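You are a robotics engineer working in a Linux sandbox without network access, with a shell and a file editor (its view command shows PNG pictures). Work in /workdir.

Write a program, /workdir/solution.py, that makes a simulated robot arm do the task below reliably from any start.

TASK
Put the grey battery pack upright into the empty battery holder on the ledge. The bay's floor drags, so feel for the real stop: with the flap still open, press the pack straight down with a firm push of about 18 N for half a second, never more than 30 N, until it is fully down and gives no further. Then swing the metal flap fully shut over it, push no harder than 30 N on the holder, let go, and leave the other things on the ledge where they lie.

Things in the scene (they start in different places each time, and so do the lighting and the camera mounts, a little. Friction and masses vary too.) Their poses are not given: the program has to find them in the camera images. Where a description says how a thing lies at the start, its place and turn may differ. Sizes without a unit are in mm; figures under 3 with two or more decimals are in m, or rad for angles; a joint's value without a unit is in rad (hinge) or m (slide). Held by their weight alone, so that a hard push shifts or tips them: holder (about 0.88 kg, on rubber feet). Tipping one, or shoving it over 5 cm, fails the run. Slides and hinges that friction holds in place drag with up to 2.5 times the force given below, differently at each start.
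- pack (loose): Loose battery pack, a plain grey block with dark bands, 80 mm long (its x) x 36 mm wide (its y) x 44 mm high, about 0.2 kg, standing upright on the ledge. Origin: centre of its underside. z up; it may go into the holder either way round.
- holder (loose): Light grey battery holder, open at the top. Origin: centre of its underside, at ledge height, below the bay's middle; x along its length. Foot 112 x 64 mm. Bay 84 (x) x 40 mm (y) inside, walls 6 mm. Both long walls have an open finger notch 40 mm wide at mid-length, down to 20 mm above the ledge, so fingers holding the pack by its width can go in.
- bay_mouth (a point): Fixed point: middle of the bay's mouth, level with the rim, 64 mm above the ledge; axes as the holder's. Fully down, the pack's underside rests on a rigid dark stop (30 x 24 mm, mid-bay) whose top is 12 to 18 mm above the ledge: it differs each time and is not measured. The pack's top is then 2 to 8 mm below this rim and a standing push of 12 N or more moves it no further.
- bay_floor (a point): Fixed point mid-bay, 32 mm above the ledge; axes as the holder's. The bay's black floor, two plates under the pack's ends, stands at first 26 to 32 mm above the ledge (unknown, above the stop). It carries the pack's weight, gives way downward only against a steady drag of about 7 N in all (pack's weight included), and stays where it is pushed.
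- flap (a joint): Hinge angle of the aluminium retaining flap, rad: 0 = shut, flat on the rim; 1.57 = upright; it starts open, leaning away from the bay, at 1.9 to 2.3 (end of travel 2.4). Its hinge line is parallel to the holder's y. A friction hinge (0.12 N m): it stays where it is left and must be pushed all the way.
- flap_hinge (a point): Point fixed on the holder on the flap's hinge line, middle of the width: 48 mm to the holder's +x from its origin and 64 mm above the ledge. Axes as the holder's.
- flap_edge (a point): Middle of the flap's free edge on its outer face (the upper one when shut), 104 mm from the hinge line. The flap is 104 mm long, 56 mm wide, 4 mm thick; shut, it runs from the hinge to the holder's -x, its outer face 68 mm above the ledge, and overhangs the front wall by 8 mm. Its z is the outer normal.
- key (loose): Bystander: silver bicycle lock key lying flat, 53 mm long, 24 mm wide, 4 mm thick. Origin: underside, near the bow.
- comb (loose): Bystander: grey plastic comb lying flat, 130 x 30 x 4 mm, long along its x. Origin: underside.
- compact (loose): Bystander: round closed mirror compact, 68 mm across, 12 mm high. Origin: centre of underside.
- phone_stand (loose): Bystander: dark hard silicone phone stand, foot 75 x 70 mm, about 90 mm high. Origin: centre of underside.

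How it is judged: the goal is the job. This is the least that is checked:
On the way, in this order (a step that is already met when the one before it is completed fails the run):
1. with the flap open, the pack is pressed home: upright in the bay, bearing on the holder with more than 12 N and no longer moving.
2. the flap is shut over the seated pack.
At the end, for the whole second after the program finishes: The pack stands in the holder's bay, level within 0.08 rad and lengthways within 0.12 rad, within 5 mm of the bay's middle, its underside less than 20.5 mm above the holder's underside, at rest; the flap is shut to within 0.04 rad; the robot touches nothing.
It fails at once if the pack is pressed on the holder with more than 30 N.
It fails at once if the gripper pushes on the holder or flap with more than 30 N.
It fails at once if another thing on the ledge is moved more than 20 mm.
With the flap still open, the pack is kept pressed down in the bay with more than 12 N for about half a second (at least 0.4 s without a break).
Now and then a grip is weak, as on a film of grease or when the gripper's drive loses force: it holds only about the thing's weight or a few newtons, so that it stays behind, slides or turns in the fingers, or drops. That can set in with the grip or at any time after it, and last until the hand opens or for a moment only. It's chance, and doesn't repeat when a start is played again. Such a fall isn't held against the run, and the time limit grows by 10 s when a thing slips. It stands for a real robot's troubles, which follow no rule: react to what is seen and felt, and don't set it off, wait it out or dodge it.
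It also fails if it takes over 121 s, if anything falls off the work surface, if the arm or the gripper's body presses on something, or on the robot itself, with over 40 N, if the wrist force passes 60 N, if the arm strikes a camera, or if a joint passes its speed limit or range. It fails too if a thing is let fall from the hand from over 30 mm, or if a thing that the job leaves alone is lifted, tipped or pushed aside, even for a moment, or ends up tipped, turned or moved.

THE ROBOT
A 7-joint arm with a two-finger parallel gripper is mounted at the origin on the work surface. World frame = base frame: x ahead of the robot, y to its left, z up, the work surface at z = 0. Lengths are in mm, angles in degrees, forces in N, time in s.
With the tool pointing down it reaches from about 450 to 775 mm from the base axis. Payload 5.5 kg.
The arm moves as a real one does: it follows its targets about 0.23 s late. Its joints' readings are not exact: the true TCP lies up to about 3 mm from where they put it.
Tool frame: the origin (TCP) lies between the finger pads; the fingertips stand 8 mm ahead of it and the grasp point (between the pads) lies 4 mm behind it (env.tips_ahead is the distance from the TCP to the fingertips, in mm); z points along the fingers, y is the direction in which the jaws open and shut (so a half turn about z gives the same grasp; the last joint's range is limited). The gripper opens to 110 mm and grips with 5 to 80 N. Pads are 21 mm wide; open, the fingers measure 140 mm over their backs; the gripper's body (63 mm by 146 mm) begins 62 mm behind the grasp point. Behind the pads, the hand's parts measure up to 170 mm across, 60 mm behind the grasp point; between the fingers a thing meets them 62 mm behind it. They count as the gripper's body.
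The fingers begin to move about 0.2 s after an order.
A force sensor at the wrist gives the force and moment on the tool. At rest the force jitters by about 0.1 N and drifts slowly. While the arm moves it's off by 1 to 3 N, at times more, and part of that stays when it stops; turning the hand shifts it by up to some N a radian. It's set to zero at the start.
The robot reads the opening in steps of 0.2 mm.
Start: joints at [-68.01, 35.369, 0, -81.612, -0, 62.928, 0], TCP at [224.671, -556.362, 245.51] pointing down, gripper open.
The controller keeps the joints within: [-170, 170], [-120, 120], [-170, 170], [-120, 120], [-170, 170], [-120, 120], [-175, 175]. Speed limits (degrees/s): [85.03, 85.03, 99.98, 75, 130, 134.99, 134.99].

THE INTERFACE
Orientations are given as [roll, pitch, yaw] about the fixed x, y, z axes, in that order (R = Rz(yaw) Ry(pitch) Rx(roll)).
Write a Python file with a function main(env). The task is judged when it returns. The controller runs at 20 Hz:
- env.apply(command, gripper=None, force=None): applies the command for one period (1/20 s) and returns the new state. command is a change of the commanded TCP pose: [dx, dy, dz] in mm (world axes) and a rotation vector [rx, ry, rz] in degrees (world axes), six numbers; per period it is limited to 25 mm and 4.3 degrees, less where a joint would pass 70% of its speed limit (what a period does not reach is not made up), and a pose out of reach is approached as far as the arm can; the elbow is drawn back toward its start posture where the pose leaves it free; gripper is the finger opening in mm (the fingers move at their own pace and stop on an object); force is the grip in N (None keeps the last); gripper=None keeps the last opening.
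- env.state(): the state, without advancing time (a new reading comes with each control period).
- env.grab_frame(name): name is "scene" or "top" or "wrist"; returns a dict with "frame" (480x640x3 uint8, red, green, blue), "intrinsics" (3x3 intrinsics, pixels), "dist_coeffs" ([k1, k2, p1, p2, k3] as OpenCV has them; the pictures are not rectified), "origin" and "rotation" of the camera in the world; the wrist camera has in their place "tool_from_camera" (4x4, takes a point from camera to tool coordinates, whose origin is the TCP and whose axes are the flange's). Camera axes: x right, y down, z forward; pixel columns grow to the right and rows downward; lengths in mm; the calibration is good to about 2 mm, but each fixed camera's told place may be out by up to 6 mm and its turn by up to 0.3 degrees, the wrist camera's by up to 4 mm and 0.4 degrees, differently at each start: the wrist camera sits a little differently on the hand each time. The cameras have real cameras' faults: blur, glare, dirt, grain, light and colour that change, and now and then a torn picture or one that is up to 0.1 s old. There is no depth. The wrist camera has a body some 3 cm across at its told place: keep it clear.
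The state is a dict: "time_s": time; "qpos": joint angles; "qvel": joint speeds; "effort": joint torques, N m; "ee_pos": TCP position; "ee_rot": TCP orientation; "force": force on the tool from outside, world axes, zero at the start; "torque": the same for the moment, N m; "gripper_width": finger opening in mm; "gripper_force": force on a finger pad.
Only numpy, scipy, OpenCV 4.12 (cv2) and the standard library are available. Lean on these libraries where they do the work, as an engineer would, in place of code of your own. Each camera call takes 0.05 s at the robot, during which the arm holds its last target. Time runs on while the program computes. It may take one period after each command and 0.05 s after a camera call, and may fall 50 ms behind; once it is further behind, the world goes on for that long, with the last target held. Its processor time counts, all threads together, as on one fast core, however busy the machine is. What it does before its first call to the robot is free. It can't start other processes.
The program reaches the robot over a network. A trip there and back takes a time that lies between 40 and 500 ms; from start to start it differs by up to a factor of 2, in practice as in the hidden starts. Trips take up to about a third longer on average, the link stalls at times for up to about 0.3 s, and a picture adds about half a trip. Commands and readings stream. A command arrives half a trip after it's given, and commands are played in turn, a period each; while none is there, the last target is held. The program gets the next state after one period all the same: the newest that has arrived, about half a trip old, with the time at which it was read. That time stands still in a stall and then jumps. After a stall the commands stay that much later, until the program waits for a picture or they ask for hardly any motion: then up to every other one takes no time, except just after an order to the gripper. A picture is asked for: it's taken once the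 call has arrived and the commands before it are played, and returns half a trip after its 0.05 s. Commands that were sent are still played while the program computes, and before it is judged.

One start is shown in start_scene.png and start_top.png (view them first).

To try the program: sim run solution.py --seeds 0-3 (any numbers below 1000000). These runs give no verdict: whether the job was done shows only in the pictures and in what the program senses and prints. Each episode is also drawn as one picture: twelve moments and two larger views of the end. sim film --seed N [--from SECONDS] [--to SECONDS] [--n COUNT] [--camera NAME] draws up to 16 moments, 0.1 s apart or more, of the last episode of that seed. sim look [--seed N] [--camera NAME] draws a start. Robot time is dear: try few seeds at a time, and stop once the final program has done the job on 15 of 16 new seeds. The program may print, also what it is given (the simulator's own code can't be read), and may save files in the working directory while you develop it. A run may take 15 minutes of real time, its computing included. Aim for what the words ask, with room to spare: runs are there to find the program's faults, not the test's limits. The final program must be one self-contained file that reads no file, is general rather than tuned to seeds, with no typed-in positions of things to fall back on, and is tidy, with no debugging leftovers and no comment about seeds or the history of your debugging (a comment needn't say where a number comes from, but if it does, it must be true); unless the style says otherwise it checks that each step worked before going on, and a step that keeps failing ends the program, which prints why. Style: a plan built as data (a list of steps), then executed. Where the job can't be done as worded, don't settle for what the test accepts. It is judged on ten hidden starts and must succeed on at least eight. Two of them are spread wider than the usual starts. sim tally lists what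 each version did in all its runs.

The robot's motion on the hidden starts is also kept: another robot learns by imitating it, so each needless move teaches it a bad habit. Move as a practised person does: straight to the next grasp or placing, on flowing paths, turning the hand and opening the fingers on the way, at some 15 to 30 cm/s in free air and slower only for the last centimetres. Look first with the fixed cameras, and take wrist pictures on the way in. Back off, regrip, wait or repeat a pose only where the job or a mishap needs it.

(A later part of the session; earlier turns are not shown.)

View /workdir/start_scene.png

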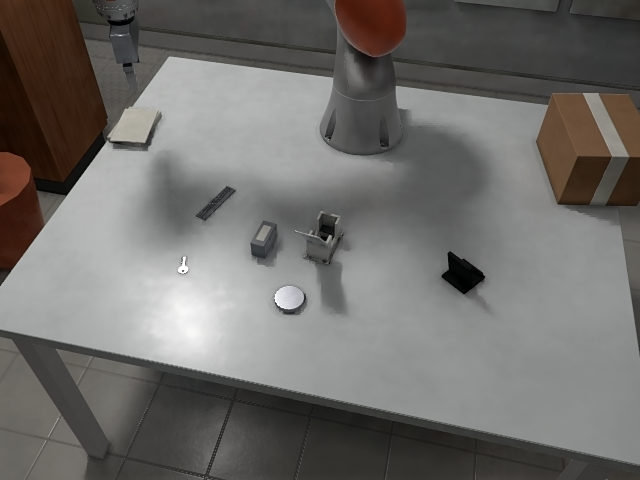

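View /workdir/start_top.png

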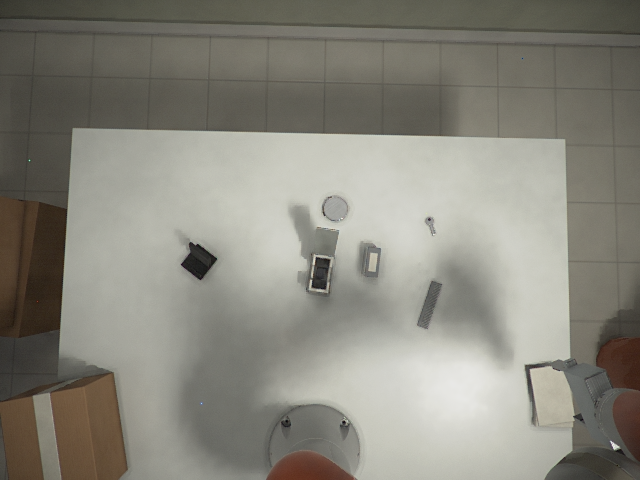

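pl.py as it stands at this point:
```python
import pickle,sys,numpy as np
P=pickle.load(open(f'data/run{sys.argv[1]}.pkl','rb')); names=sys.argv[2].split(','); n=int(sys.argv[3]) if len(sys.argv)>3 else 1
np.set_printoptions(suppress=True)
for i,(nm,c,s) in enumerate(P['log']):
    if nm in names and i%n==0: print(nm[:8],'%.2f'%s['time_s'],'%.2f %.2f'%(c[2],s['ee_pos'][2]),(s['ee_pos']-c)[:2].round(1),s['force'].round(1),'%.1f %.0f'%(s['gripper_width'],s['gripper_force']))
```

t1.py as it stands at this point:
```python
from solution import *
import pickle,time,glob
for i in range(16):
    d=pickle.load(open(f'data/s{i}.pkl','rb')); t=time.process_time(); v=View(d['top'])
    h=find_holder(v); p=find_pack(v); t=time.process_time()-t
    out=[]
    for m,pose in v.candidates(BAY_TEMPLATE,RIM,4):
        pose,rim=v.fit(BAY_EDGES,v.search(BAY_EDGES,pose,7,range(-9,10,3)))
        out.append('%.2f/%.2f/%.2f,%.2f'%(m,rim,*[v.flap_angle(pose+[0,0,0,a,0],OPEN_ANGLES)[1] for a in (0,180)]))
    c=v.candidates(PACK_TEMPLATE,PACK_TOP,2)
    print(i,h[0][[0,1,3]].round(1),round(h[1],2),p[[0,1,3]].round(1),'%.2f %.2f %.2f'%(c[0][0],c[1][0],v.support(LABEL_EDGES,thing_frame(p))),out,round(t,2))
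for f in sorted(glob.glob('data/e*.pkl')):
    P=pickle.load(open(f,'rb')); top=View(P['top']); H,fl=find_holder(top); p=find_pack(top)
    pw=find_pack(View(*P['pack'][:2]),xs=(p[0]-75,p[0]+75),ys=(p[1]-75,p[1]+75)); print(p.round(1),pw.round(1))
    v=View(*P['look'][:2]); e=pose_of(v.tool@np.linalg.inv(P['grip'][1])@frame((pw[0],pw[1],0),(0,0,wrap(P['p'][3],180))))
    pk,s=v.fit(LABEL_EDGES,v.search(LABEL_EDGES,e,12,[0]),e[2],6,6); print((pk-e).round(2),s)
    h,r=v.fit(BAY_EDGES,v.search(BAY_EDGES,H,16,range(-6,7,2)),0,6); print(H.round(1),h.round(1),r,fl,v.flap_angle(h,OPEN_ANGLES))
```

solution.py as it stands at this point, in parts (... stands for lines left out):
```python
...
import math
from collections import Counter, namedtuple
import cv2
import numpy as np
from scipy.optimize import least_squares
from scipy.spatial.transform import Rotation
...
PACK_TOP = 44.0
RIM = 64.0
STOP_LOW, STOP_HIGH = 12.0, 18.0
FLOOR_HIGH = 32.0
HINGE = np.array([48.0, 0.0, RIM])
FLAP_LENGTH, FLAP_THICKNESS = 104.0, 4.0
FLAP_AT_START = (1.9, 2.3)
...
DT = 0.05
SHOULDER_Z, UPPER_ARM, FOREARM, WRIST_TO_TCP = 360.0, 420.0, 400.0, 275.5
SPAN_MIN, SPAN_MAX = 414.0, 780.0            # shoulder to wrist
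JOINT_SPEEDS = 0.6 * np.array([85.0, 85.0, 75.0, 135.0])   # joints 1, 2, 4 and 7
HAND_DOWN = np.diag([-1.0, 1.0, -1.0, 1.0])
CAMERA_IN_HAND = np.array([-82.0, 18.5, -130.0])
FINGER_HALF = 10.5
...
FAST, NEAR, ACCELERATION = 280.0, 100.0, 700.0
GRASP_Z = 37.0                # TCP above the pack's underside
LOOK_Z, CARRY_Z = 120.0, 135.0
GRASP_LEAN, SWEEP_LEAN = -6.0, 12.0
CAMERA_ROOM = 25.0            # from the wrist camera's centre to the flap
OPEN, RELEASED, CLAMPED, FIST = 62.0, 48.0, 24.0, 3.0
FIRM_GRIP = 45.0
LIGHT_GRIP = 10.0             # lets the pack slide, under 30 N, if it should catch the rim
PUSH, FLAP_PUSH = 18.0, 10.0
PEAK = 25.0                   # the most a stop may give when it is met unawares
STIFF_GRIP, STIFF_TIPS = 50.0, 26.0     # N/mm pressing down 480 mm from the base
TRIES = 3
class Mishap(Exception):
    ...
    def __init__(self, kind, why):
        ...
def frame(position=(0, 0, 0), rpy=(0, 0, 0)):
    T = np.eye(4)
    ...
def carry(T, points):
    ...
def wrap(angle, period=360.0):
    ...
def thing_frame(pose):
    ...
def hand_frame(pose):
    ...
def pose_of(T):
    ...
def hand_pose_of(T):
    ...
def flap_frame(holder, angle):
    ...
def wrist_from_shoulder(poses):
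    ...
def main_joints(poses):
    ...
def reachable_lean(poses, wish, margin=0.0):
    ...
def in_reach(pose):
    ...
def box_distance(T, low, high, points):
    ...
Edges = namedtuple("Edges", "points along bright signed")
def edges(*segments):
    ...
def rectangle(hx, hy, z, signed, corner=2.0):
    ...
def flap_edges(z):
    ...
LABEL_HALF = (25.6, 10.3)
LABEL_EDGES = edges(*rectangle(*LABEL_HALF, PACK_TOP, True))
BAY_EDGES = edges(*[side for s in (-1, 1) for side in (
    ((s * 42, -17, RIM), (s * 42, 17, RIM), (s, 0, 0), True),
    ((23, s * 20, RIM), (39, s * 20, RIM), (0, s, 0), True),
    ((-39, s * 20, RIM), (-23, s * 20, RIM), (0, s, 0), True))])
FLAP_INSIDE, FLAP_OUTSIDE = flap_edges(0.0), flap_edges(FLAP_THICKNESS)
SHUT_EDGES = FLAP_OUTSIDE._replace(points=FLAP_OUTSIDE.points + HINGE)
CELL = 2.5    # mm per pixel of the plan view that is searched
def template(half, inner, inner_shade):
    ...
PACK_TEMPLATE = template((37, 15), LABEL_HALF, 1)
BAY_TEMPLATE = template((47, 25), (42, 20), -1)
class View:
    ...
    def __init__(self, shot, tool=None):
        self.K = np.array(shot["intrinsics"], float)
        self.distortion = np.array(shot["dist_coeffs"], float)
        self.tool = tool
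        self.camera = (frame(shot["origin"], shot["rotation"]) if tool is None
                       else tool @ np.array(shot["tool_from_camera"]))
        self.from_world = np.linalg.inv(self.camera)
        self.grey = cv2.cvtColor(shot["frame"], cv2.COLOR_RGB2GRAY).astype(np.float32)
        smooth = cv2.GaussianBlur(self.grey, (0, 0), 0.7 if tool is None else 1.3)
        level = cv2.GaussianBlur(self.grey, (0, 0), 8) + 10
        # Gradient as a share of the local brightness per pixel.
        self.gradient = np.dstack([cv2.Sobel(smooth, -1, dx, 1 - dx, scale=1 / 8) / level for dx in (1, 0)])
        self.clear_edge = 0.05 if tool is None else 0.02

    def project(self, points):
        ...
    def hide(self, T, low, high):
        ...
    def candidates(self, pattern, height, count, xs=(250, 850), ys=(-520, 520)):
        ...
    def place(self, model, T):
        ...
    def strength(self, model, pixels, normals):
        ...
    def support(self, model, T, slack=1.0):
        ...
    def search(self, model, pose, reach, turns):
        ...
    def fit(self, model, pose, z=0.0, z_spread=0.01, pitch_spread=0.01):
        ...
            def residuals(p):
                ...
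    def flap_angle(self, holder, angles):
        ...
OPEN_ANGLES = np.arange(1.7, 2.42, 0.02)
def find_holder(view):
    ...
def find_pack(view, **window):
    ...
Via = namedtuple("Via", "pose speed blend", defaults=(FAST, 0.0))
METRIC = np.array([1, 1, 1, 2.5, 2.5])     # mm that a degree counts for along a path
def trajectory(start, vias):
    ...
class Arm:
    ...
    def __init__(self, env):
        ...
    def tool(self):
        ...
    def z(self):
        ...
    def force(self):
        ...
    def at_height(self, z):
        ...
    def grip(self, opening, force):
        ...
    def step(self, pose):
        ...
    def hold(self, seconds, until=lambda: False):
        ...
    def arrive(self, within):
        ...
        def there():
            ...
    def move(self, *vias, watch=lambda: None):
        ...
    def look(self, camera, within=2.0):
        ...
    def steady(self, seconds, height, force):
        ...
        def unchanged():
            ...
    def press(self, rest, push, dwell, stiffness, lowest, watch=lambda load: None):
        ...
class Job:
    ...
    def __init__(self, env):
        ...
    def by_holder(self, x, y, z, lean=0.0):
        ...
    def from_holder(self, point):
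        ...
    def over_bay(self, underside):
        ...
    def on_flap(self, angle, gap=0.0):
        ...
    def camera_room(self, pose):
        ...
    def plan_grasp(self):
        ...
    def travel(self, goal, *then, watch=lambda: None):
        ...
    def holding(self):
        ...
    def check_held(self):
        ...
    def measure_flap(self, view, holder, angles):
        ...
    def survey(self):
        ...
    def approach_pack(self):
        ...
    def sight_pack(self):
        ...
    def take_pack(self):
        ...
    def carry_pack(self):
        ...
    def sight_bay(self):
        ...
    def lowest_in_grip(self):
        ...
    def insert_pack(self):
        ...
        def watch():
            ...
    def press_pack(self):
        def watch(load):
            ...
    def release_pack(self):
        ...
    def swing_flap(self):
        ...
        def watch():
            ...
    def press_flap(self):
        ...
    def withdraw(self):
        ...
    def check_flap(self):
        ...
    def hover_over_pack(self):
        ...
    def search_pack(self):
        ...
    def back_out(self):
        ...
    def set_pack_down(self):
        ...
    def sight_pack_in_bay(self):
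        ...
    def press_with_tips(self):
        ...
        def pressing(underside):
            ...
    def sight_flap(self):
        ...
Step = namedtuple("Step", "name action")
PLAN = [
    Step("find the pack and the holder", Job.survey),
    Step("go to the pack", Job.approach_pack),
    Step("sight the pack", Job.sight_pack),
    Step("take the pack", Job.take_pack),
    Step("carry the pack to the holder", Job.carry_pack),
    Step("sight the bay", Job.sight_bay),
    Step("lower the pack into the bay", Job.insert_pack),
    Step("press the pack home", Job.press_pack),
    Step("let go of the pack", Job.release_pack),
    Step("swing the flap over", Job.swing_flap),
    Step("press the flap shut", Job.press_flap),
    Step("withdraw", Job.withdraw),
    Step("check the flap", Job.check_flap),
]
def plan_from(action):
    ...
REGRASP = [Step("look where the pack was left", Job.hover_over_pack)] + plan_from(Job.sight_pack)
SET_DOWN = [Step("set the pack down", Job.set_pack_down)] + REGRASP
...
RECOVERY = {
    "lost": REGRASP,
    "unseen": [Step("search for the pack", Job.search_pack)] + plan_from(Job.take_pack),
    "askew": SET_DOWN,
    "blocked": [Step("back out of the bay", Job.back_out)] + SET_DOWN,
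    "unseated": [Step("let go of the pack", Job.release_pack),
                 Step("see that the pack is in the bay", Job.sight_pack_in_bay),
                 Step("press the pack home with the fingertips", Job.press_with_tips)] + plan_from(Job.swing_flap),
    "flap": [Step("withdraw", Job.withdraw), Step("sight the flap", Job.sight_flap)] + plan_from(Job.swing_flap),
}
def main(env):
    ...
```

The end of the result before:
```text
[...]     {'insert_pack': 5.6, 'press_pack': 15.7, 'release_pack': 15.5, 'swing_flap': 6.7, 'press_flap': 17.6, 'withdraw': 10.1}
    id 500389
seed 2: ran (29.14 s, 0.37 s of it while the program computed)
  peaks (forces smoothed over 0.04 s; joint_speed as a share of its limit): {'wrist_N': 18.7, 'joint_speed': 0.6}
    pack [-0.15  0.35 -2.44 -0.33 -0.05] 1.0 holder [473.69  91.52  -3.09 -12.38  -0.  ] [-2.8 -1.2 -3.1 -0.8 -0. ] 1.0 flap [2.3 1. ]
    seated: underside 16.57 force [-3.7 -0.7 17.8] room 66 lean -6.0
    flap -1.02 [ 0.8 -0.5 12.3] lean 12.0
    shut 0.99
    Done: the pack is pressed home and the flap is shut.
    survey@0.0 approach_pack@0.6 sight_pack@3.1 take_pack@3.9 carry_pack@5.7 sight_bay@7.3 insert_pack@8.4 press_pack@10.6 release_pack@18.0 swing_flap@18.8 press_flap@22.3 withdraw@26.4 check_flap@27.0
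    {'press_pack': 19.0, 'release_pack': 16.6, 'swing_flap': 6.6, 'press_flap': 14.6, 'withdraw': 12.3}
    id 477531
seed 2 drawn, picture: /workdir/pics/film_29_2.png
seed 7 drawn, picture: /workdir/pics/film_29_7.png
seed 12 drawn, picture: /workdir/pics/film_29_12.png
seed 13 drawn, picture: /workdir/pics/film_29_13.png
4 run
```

```bash
cd /workdir; cat > t3.py <<'E'
from solution import *
import pickle,sys,solution
np.set_printoptions(suppress=True,linewidth=200)
A=[];B=[];C=[]
for sd in sys.argv[1:]:
    P=pickle.load(open(f'data/run{sd}.pkl','rb'))
    for nm,cam,f,s,j in P['pics']:
        if nm=='sight_bay':
            B.append(f['frame'][...,::-1]); o=[]
            for g in (1,1.6,2.2):
                f2=dict(f); f2['frame']=(f['frame']/np.float32(f['frame'].mean()))**np.float32(g)*np.float32(f['frame'].mean())
                view=View(f2,frame(s['ee_pos'],s['ee_rot'])); e=pose_of(view.tool@j['held'])
                pack,seen=view.fit(LABEL_EDGES, view.search(LABEL_EDGES, e, 12, [0]), e[2], 6.0, 6.0)
                view.hide(thing_frame(pack), (-42, -20, 0), (42, 20, PACK_TOP)); view.hide(view.tool, (-13, -36, -70), (13, 36, 10))
                h,r=view.fit(BAY_EDGES, view.search(BAY_EDGES, j['holder'], 16, range(-6, 7, 2)), 0.0, 6.0)
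                o.append('%.2f %.2f d %.2f p %.2f|'%((pack-e)[2],h[2],(pack-e)[2]-h[2],(pack-e)[4]))
            print(sd,*o)
        if nm=='release_pack':
            v=View(f,frame(s['ee_pos'],s['ee_rot'])); xs=np.arange(-60,60,.25); ys=np.arange(-40,40,.25)
            px=v.project(carry(thing_frame(j['holder']),np.stack(np.broadcast_arrays(xs[:,None][::-1],ys[None][:,::-1],64),-1))).astype(np.float32)
            A.append(cv2.normalize(cv2.remap(f['frame'][...,::-1],px,None,cv2.INTER_LINEAR),None,0,255,cv2.NORM_MINMAX)); C.append(f['frame'][...,::-1])
if A: cv2.imwrite('m.png',np.vstack([np.hstack(A),np.hstack([b[:,130:450] for b in B[:len(A)]])]))
E
python3 t3.py 7 12 13 2; python3 pl.py 12 take_pack,carry_pack,sight_bay 2 | tail -50
```

View /workdir/m.png

```text
7 0.04 -1.67 d 1.71 p 0.18| -0.56 -0.76 d 0.20 p 0.40| -1.22 0.10 d -1.32 p 0.63|
12 -3.79 0.48 d -4.27 p -1.87| -5.00 2.05 d -7.05 p -1.08| -6.09 3.34 d -9.42 p -0.39|
13 0.86 -1.46 d 2.31 p -0.69| 0.08 -0.08 d 0.16 p -0.26| -0.76 1.28 d -2.05 p 0.23|
2 -2.44 -3.08 d 0.64 p -0.04| -2.88 -1.94 d -0.95 p 0.13| -3.37 -0.78 d -2.59 p 0.32|
take_pac 3.60 72.08 119.54 [-3.   6.4] [-0.1  0.4  0.5] 62.0 0
take_pac 3.69 58.93 117.18 [-3.   6.3] [0.3 0.  1. ] 62.0 0
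take_pac 3.77 49.18 112.27 [-2.6  5.5] [-0.8  0.2  1.7] 62.0 0
take_pac 3.90 40.27 98.24 [-1.4  3.3] [-0.3  0.9 -0.1] 62.0 0
take_pac 3.98 37.00 86.06 [-0.8  1.9] [0.9 1.  0.9] 62.0 0
take_pac 4.07 37.00 74.27 [-0.3  1. ] [-0.5  1.4  0.1] 62.0 0
take_pac 4.19 37.00 59.00 [-0.1  0.3] [-0.6  0.6 -0.7] 62.0 0
take_pac 4.29 37.00 49.59 [-0.   0.1] [-0.5  0.5 -0.5] 62.0 0
take_pac 4.40 37.00 42.87 [-0.   0.1] [-0.1  0.4 -0.9] 62.0 0
take_pac 4.48 37.00 40.06 [-0.1 -0. ] [-0.2  0.2 -0.1] 62.0 0
take_pac 4.58 37.00 38.38 [-0.  0.] [-0.2  0.3 -0.1] 62.0 0
take_pac 4.69 37.00 37.57 [-0. -0.] [-0.3  0.5  0.2] 62.0 0
take_pac 4.78 37.00 37.27 [-0. -0.] [-0.1  0.5  0. ] 62.0 0
take_pac 4.89 37.00 37.11 [-0. -0.] [-0.2  0.5  0. ] 61.4 0
take_pac 4.99 37.00 37.05 [-0.1  0. ] [ 5.4 -3.3 -0.6] 35.8 45
carry_pa 5.03 40.42 37.03 [-0. -0.] [-0.7  0.8  0.9] 35.8 45
carry_pa 5.18 50.69 37.06 [-0. -0.] [-0.5  0.6  1.7] 35.8 45
carry_pa 5.27 67.79 37.05 [-0. -0.] [-0.4  0.8  1.8] 35.8 45
carry_pa 5.40 91.29 37.14 [-0.2 -0.6] [-0.3  0.5 -2.2] 35.8 45
carry_pa 5.47 110.58 38.07 [-1.2 -6.7] [-0.9  0.2 -2.4] 35.8 45
carry_pa 5.60 121.86 44.38 [ -3.3 -19.3] [-0.3 -0.1 -4. ] 35.8 45
carry_pa 5.69 125.80 54.28 [ -6.4 -39.4] [-0.3  0.  -4.9] 35.8 45
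carry_pa 5.78 126.27 68.95 [-10.  -62.8] [ 0.   0.2 -2. ] 35.8 45
carry_pa 5.90 126.75 90.35 [-13.1 -83.4] [ 0.5 -0.5 -1.6] 35.8 45
carry_pa 6.00 127.23 105.86 [-15.6 -99.6] [-0.4 -1.1 -0.8] 35.8 45
carry_pa 6.10 127.71 116.06 [ -17.2 -110.6] [-0.1 -1.9  0.9] 35.8 20
carry_pa 6.20 128.19 121.49 [ -16.8 -116.6] [-2.  -0.  -0.7] 35.6 45
carry_pa 6.29 128.68 124.10 [ -14.6 -121.2] [-1.8  0.4 -0.9] 35.6 45
carry_pa 6.38 129.18 125.51 [ -10.8 -124.5] [-0.2 -0.2 -2.8] 35.6 45
carry_pa 6.49 129.67 126.59 [  -4.6 -123. ] [ 0.8 -0.9 -2.2] 35.6 45
carry_pa 6.58 130.17 127.13 [   1.8 -126.9] [-0.9 -0.  -2.5] 35.6 45
carry_pa 6.62 130.67 127.43 [   8.4 -138.2] [ 0.2 -0.5 -1.5] 35.6 45
carry_pa 6.80 131.16 128.37 [  17.7 -119.4] [ 0.   1.6 -1.1] 35.6 45
carry_pa 6.88 131.65 128.80 [  25.7 -121.9] [-0.   0.9 -1.8] 35.6 45
carry_pa 7.00 132.14 129.40 [  33.2 -116.3] [ 0.3  1.1 -1.6] 35.6 45
carry_pa 7.03 132.62 129.53 [  43.4 -131.7] [ 0.5 -0.  -1.9] 35.6 45
carry_pa 7.19 133.10 130.38 [  47.4 -114.1] [-1.3 -0.4  0.3] 35.6 45
carry_pa 7.30 133.58 130.97 [  51.8 -110.5] [-0.1 -1.4 -1.1] 35.6 45
carry_pa 7.40 134.05 131.45 [  55.1 -109.3] [ 1.  -0.6 -0.4] 35.6 45
carry_pa 7.45 134.47 131.70 [  60.3 -116.6] [ 1.  -0.8 -0.7] 35.6 45
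carry_pa 7.58 134.76 132.36 [  53.9 -100.8] [ 0.7 -0.6 -0.2] 35.6 45
carry_pa 7.67 134.94 132.82 [ 48.3 -89. ] [ 0.3 -0.7 -1.7] 35.6 45
carry_pa 7.78 135.00 133.34 [ 37.7 -68.6] [ 0.8  0.1 -1.2] 35.6 45
sight_ba 7.87 135.00 133.73 [ 28.7 -51.6] [ 0.8  1.  -2.2] 35.6 45
sight_ba 7.97 135.00 134.15 [ 19.  -33.5] [-0.8  1.5 -1.3] 35.6 45
sight_ba 8.08 135.00 134.54 [ 10.  -17.4] [-1.5  1.3 -2.4] 35.6 45
sight_ba 8.19 135.00 134.77 [ 4.7 -8.1] [-0.3  1.4 -2.3] 35.6 45
sight_ba 8.29 135.00 134.89 [ 2.2 -3.7] [-0.1 -0.1 -1.8] 35.6 45
sight_ba 8.38 135.00 134.93 [ 1.1 -1.9] [-0.2 -0.2 -2. ] 35.6 45
sight_ba 8.48 135.00 134.97 [ 0.4 -0.8] [-0.1  0.2 -1.8] 35.6 45
```

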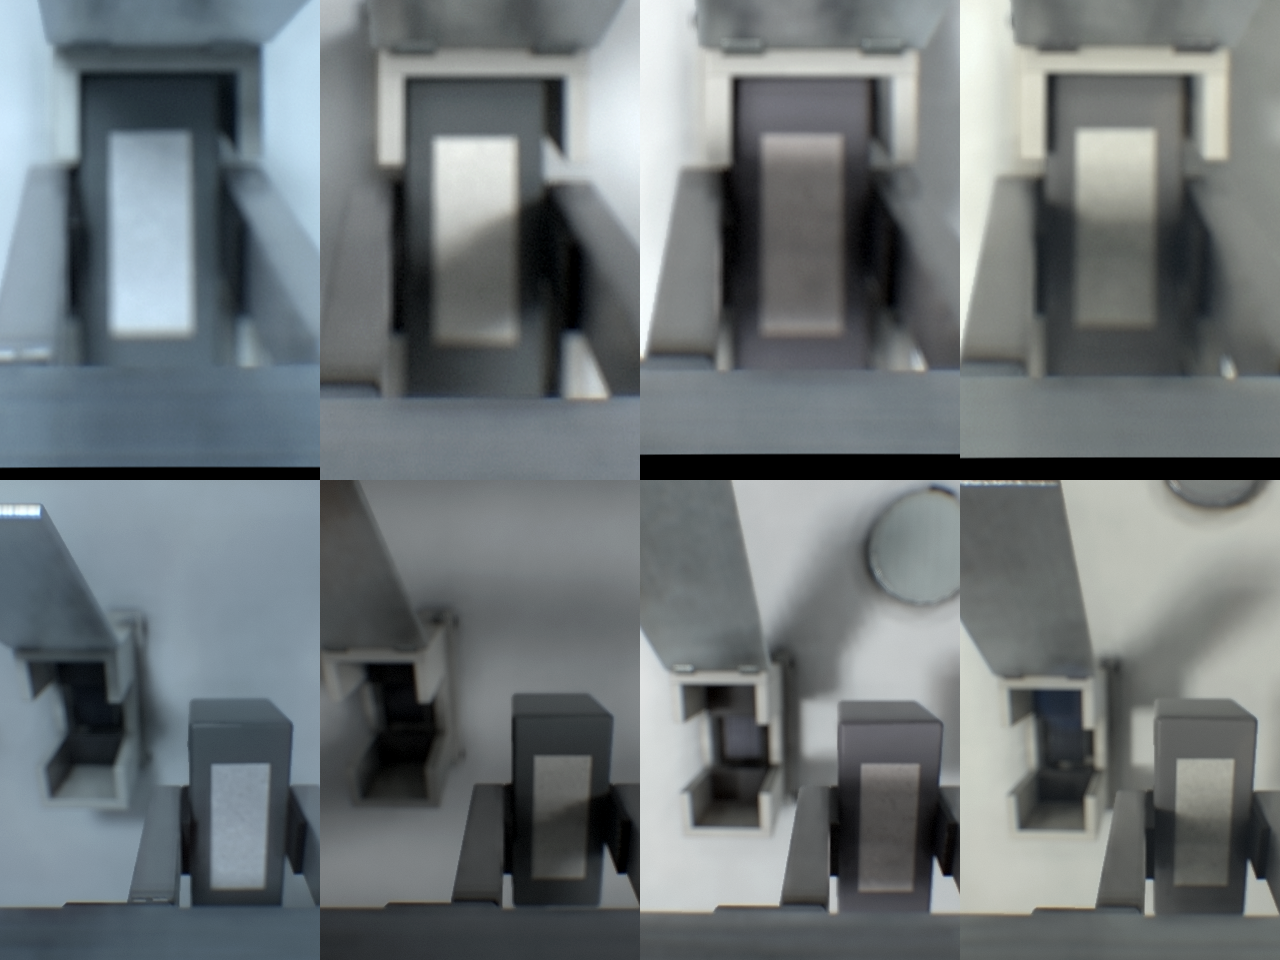

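```bash
cd /workdir; python3 - <<'E'
s=open('solution.py').read()
s=s.replace('''        smooth = cv2.GaussianBlur(self.grey, (0, 0), 0.7 if tool is None else 1.3)
        level = cv2.GaussianBlur(self.grey, (0, 0), 8) + 10
''','''        light = cv2.pow(self.grey + 3, 1.6)      # nearer to linear light, so that blur shifts edges less
        smooth = cv2.GaussianBlur(light, (0, 0), 0.7 if tool is None else 1.3)
        level = 1.6 * cv2.GaussianBlur(light, (0, 0), 8) + 300
''')
open('solution.py','w').write(s)
E
cat > t4.py <<'E'
from solution import *
import pickle,sys
np.set_printoptions(suppress=True,linewidth=200)
RE=edges(*[side for s in (-1, 1) for side in (((24, s * 20, RIM), (39, s * 20, RIM), (0, s, 0), True),)],((42, -17, RIM), (42, 17, RIM), (1, 0, 0), True))
for sd in sys.argv[1:]:
    P=pickle.load(open(f'data/run{sd}.pkl','rb'))
    for nm,cam,f,s,j in P['pics']:
        if nm=='release_pack':
            v=View(f,frame(s['ee_pos'],s['ee_rot'])); e=pose_of(v.tool@j['held'])
            pack,seen=v.fit(LABEL_EDGES, v.search(LABEL_EDGES, e, 8, [0]), e[2], 6.0, 6.0)
            h0=j['holder']+np.r_[(pack-e)[:3],0,0]
            h,r=v.fit(RE,v.search(RE,h0,3,[0]),h0[2],0.3)
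            print(sd,'pack in bay',carry(np.linalg.inv(thing_frame(h)),pack[:3]).round(2),(pack-h)[3:].round(2),round(seen,2),round(r,2),'dz',(pack-e)[2].round(2))
E
python3 t4.py 7 12 13 2; python3 pl.py 13 press_pack,press_flap 4; python3 - <<'E'
from solution import *
import pickle
for i in range(16):
    v=View(pickle.load(open(f'data/s{i}.pkl','rb'))['top']); h=find_holder(v); print(i,h.round(1),round(v.support(BAY_EDGES,thing_frame(h)),2),find_pack(v).round(1))
E
```

```text
7 pack in bay [ 2.15  1.77 17.74] [ 0.5  -1.42] 1.0 1.0 dz 3.11
12 pack in bay [ 2.03  2.18 19.54] [ 0.2  -0.99] 1.0 1.0 dz 2.52
13 pack in bay [ 1.8  1.6 15.9] [ 0.28 -1.2 ] 1.0 1.0 dz 2.89
2 pack in bay [ 2.01  1.46 16.65] [ 0.33 -0.93] 1.0 1.0 dz -0.7
press_pa 10.79 57.50 65.98 [-0.1  0. ] [-1.3 -0.5  4.6] 35.8 45
press_pa 10.97 57.50 62.18 [-0.  0.] [-1.5 -0.4  4.9] 35.8 45
press_pa 11.21 57.50 58.57 [-0.1 -0. ] [-1.2 -0.4  4.3] 35.8 45
press_pa 11.42 57.50 57.74 [-0.  0.] [-1.3 -0.6  4.4] 35.8 45
press_pa 11.62 57.50 57.58 [-0.1  0. ] [-1.5 -0.5  4.4] 35.8 45
press_pa 11.75 57.20 57.56 [-0.1 -0. ] [-1.4 -0.5  4.3] 35.8 45
press_pa 12.00 56.97 57.57 [-0. -0.] [-1.4 -0.5  4.3] 35.8 45
press_pa 12.20 56.93 57.49 [-0.1  0. ] [-1.4 -0.5  4.4] 35.8 45
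press_pa 12.42 56.63 57.18 [-0.  0.] [-1.5 -0.4  4.4] 35.8 45
press_pa 12.62 56.49 57.06 [-0.  0.] [-1.4 -0.5  4.4] 35.8 45
press_pa 12.80 56.38 56.90 [-0.1  0. ] [-1.4 -0.5  4.4] 35.8 45
press_pa 13.02 56.11 56.70 [-0. -0.] [-1.4 -0.6  4.5] 35.8 45
press_pa 13.18 55.98 56.58 [-0. -0.] [-1.5 -0.6  4.5] 35.8 45
press_pa 13.43 55.82 56.32 [-0.1  0.1] [-1.4 -0.7  4.4] 35.8 45
press_pa 13.51 55.69 56.27 [-0. -0.] [-1.5 -0.7  4.5] 35.8 45
press_pa 13.81 55.54 55.98 [-0.1  0. ] [-1.3 -0.6  4.5] 35.8 45
press_pa 14.02 55.29 55.89 [-0.  0.] [-1.4 -0.6  4.5] 35.8 45
press_pa 14.21 55.16 55.68 [-0. -0.] [-1.5 -0.6  4.4] 35.8 45
press_pa 14.38 54.91 55.49 [-0.  0.] [-1.3 -0.7  4.3] 35.8 45
press_pa 14.62 54.75 55.30 [-0.  0.] [-1.2 -0.7  4.3] 35.8 45
press_pa 14.81 54.54 55.07 [-0. -0.] [-1.3 -0.7  4.4] 35.8 45
press_pa 15.02 54.35 54.90 [-0.  0.] [-1.2 -0.8  4.4] 35.8 45
press_pa 15.21 54.20 54.71 [-0.1 -0. ] [-1.4 -0.7  4.3] 35.8 45
press_pa 15.35 54.03 54.57 [-0.1 -0. ] [-1.4 -0.7  4.4] 35.8 45
press_pa 15.61 53.81 54.32 [-0.1 -0. ] [-1.4 -0.7  4.3] 35.8 45
press_pa 15.78 53.66 54.18 [-0.1  0. ] [-1.3 -0.7  4.4] 35.8 45
press_pa 15.97 53.52 54.04 [-0.  0.] [-1.3 -0.6  4.4] 35.8 45
press_pa 16.19 53.28 53.85 [-0.  0.] [-1.3 -0.7  4.2] 35.8 45
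press_pa 16.40 53.09 53.63 [-0.1  0. ] [-1.3 -0.7  4.3] 35.8 45
press_pa 16.60 52.90 53.44 [-0.  0.] [-1.4 -0.7  4.3] 35.8 45
press_pa 16.81 52.71 53.24 [-0.  0.] [-1.2 -0.7  4.3] 35.8 45
press_pa 17.00 52.56 53.08 [-0. -0.] [-1.3 -0.7  4.3] 35.8 45
press_pa 17.22 52.36 52.93 [-0.  0.] [-1.7 -0.7  7.2] 35.8 45
press_pa 17.43 52.54 52.87 [0.1 0. ] [-2.8 -0.9 12.3] 35.8 45
press_pa 17.58 52.54 52.82 [0.1 0. ] [-3.2 -0.8 14.6] 35.8 45
press_pa 17.80 52.54 52.84 [0.1 0. ] [-2.9 -1.  13.6] 35.8 45
press_pa 17.98 52.54 52.85 [0.1 0. ] [-2.9 -0.9 13.3] 35.8 45
press_pa 18.21 52.48 52.86 [0.1 0. ] [-2.8 -0.9 13.2] 35.8 45
press_pa 18.42 52.48 52.83 [ 0.1 -0. ] [-2.8 -1.  13.5] 35.8 45
press_pa 18.62 52.48 52.82 [ 0.1 -0. ] [-3.3 -1.1 14.9] 35.8 45
press_pa 18.81 52.48 52.81 [ 0.2 -0. ] [-3.3 -1.2 15.2] 35.8 45
press_fl 23.71 80.01 147.52 [49.4 -6. ] [ 2.4 -1.   3.8] 2.9 1
press_fl 24.06 80.01 110.12 [12.1 -1.3] [-0.2 -0.   2.3] 2.9 1
press_fl 24.24 80.01 90.75 [ 3.7 -0.3] [ 2.6 -0.2  1.3] 2.9 1
press_fl 24.46 80.01 82.12 [ 0.9 -0.1] [ 3.3 -0.6  2.4] 2.9 1
press_fl 24.67 80.01 80.47 [ 0.4 -0.1] [ 3.5 -1.1  2.5] 2.9 1
press_fl 24.84 80.01 80.19 [ 0.3 -0. ] [ 3.3 -1.1  2.7] 2.9 1
press_fl 25.07 79.71 80.14 [ 0.3 -0. ] [ 3.3 -1.4  2.6] 2.9 1
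press_fl 25.27 79.11 80.09 [ 0.3 -0.1] [ 3.2 -1.3  2.7] 2.9 1
press_fl 25.47 78.96 79.96 [ 0.3 -0.1] [ 3.3 -1.4  2.7] 2.9 1
press_fl 25.63 78.56 79.53 [ 0.2 -0.1] [ 3.2 -1.4  2.7] 2.9 1
press_fl 25.85 78.15 79.19 [ 0.2 -0.1] [ 3.  -1.2  2.8] 2.9 1
press_fl 26.07 77.83 78.82 [ 0.2 -0.1] [ 2.6 -1.2  2.9] 2.9 1
press_fl 26.27 77.42 78.41 [ 0.2 -0.1] [ 2.5 -1.2  2.9] 2.9 1
press_fl 26.46 77.08 78.08 [ 0.2 -0. ] [ 2.2 -1.   3. ] 2.9 1
press_fl 26.67 76.80 77.66 [ 0.1 -0. ] [ 2.  -1.1  3. ] 2.9 1
press_fl 26.87 76.33 77.35 [ 0.2 -0. ] [ 1.8 -1.   3. ] 2.9 1
press_fl 27.07 76.19 77.13 [ 0.2 -0. ] [ 1.3 -1.1  7.2] 2.9 3
press_fl 27.27 76.66 76.87 [ 0.2 -0. ] [ 0.2 -1.4 13.4] 2.9 7
press_fl 27.43 76.66 76.75 [ 0.2 -0. ] [-0.5 -1.5 17.5] 2.9 9
press_fl 27.61 76.90 76.90 [0.2 0. ] [-0.2 -1.4 13.3] 2.9 7
press_fl 27.82 76.90 76.94 [ 0.2 -0. ] [ 0.2 -1.2 11. ] 2.9 5
press_fl 28.05 76.90 77.04 [ 0.1 -0. ] [ 0.7 -1.1  8.2] 2.9 4
press_fl 28.27 76.78 77.08 [ 0.1 -0. ] [ 0.9 -1.   7.1] 2.9 3
press_fl 28.44 76.78 77.09 [0.2 0. ] [ 0.9 -1.1  6.8] 2.9 3
press_fl 28.64 76.78 77.04 [0.1 0. ] [ 0.7 -0.9  7.6] 2.9 4
press_fl 28.84 76.72 77.05 [0.2 0. ] [ 0.6 -0.9  8.6] 2.9 4
press_fl 29.04 76.72 77.02 [0.1 0. ] [ 0.6 -0.8  8.8] 2.9 4
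press_fl 29.27 76.72 77.02 [0.2 0. ] [ 0.5 -0.7  9.4] 2.9 5
press_fl 29.47 76.72 77.01 [0.2 0. ] [ 0.3 -0.6 10. ] 2.9 5
0 [492.  158.4  -0.  -13.9   0. ] 1.0 [ 590.5 -149.1   -0.   -50.9    0. ]
1 [500.2  95.3  -0.   12.6   0. ] 1.0 [ 550.  -158.8   -0.   -30.7    0. ]
2 [480.2  89.6  -0.  -11.6   0. ] 1.0 [ 604.8 -136.1   -0.   -58.7    0. ]
3 [412.4 113.3  -0.    2.4   0. ] 1.0 [ 573.3 -269.7   -0.    21.4   -0. ]
4 [496.4  23.5  -0.  -12.3   0. ] 1.0 [ 612.1 -201.4   -0.    44.    -0. ]
5 [457.7 201.6  -0.   -6.4   0. ] 1.0 [ 464.2 -212.6   -0.    40.2   -0. ]
6 [427.9 163.3  -0.   -3.6   0. ] 1.0 [ 536.1 -172.5   -0.   -21.4    0. ]
7 [369.3 214.   -0.   -7.8   0. ] 1.0 [ 533.2 -233.7   -0.   -29.7    0. ]
8 [442.6 135.9  -0.    7.3   0. ] 0.99 [ 450.1 -242.5   -0.    17.8   -0. ]
9 [420.9 178.9  -0.    7.8   0. ] 1.0 [ 601.2 -227.1   -0.    46.8   -0. ]
10 [447.7  27.1  -0.  -10.2   0. ] 1.0 [ 448.2 -302.    -0.    62.    -0. ]
11 [547.7 -23.8  -0.  -13.2   0. ] 0.98 [ 458.9 -246.4   -0.    51.3   -0. ]
12 [355.5 253.2  -0.   -9.4   0. ] 1.0 [ 420.1 -294.7   -0.    56.    -0. ]
13 [564.2  92.7  -0.   -7.    0. ] 1.0 [ 484.  -140.1   -0.   -13.6    0. ]
14 [495.6 -30.6  -0.   10.6   0. ] 0.98 [ 541.9 -257.4   -0.     8.7    0. ]
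15 [492.5 130.2  -0.  -12.3   0. ] 1.0 [ 511.5 -215.5   -0.   -10.2    0. ]
```

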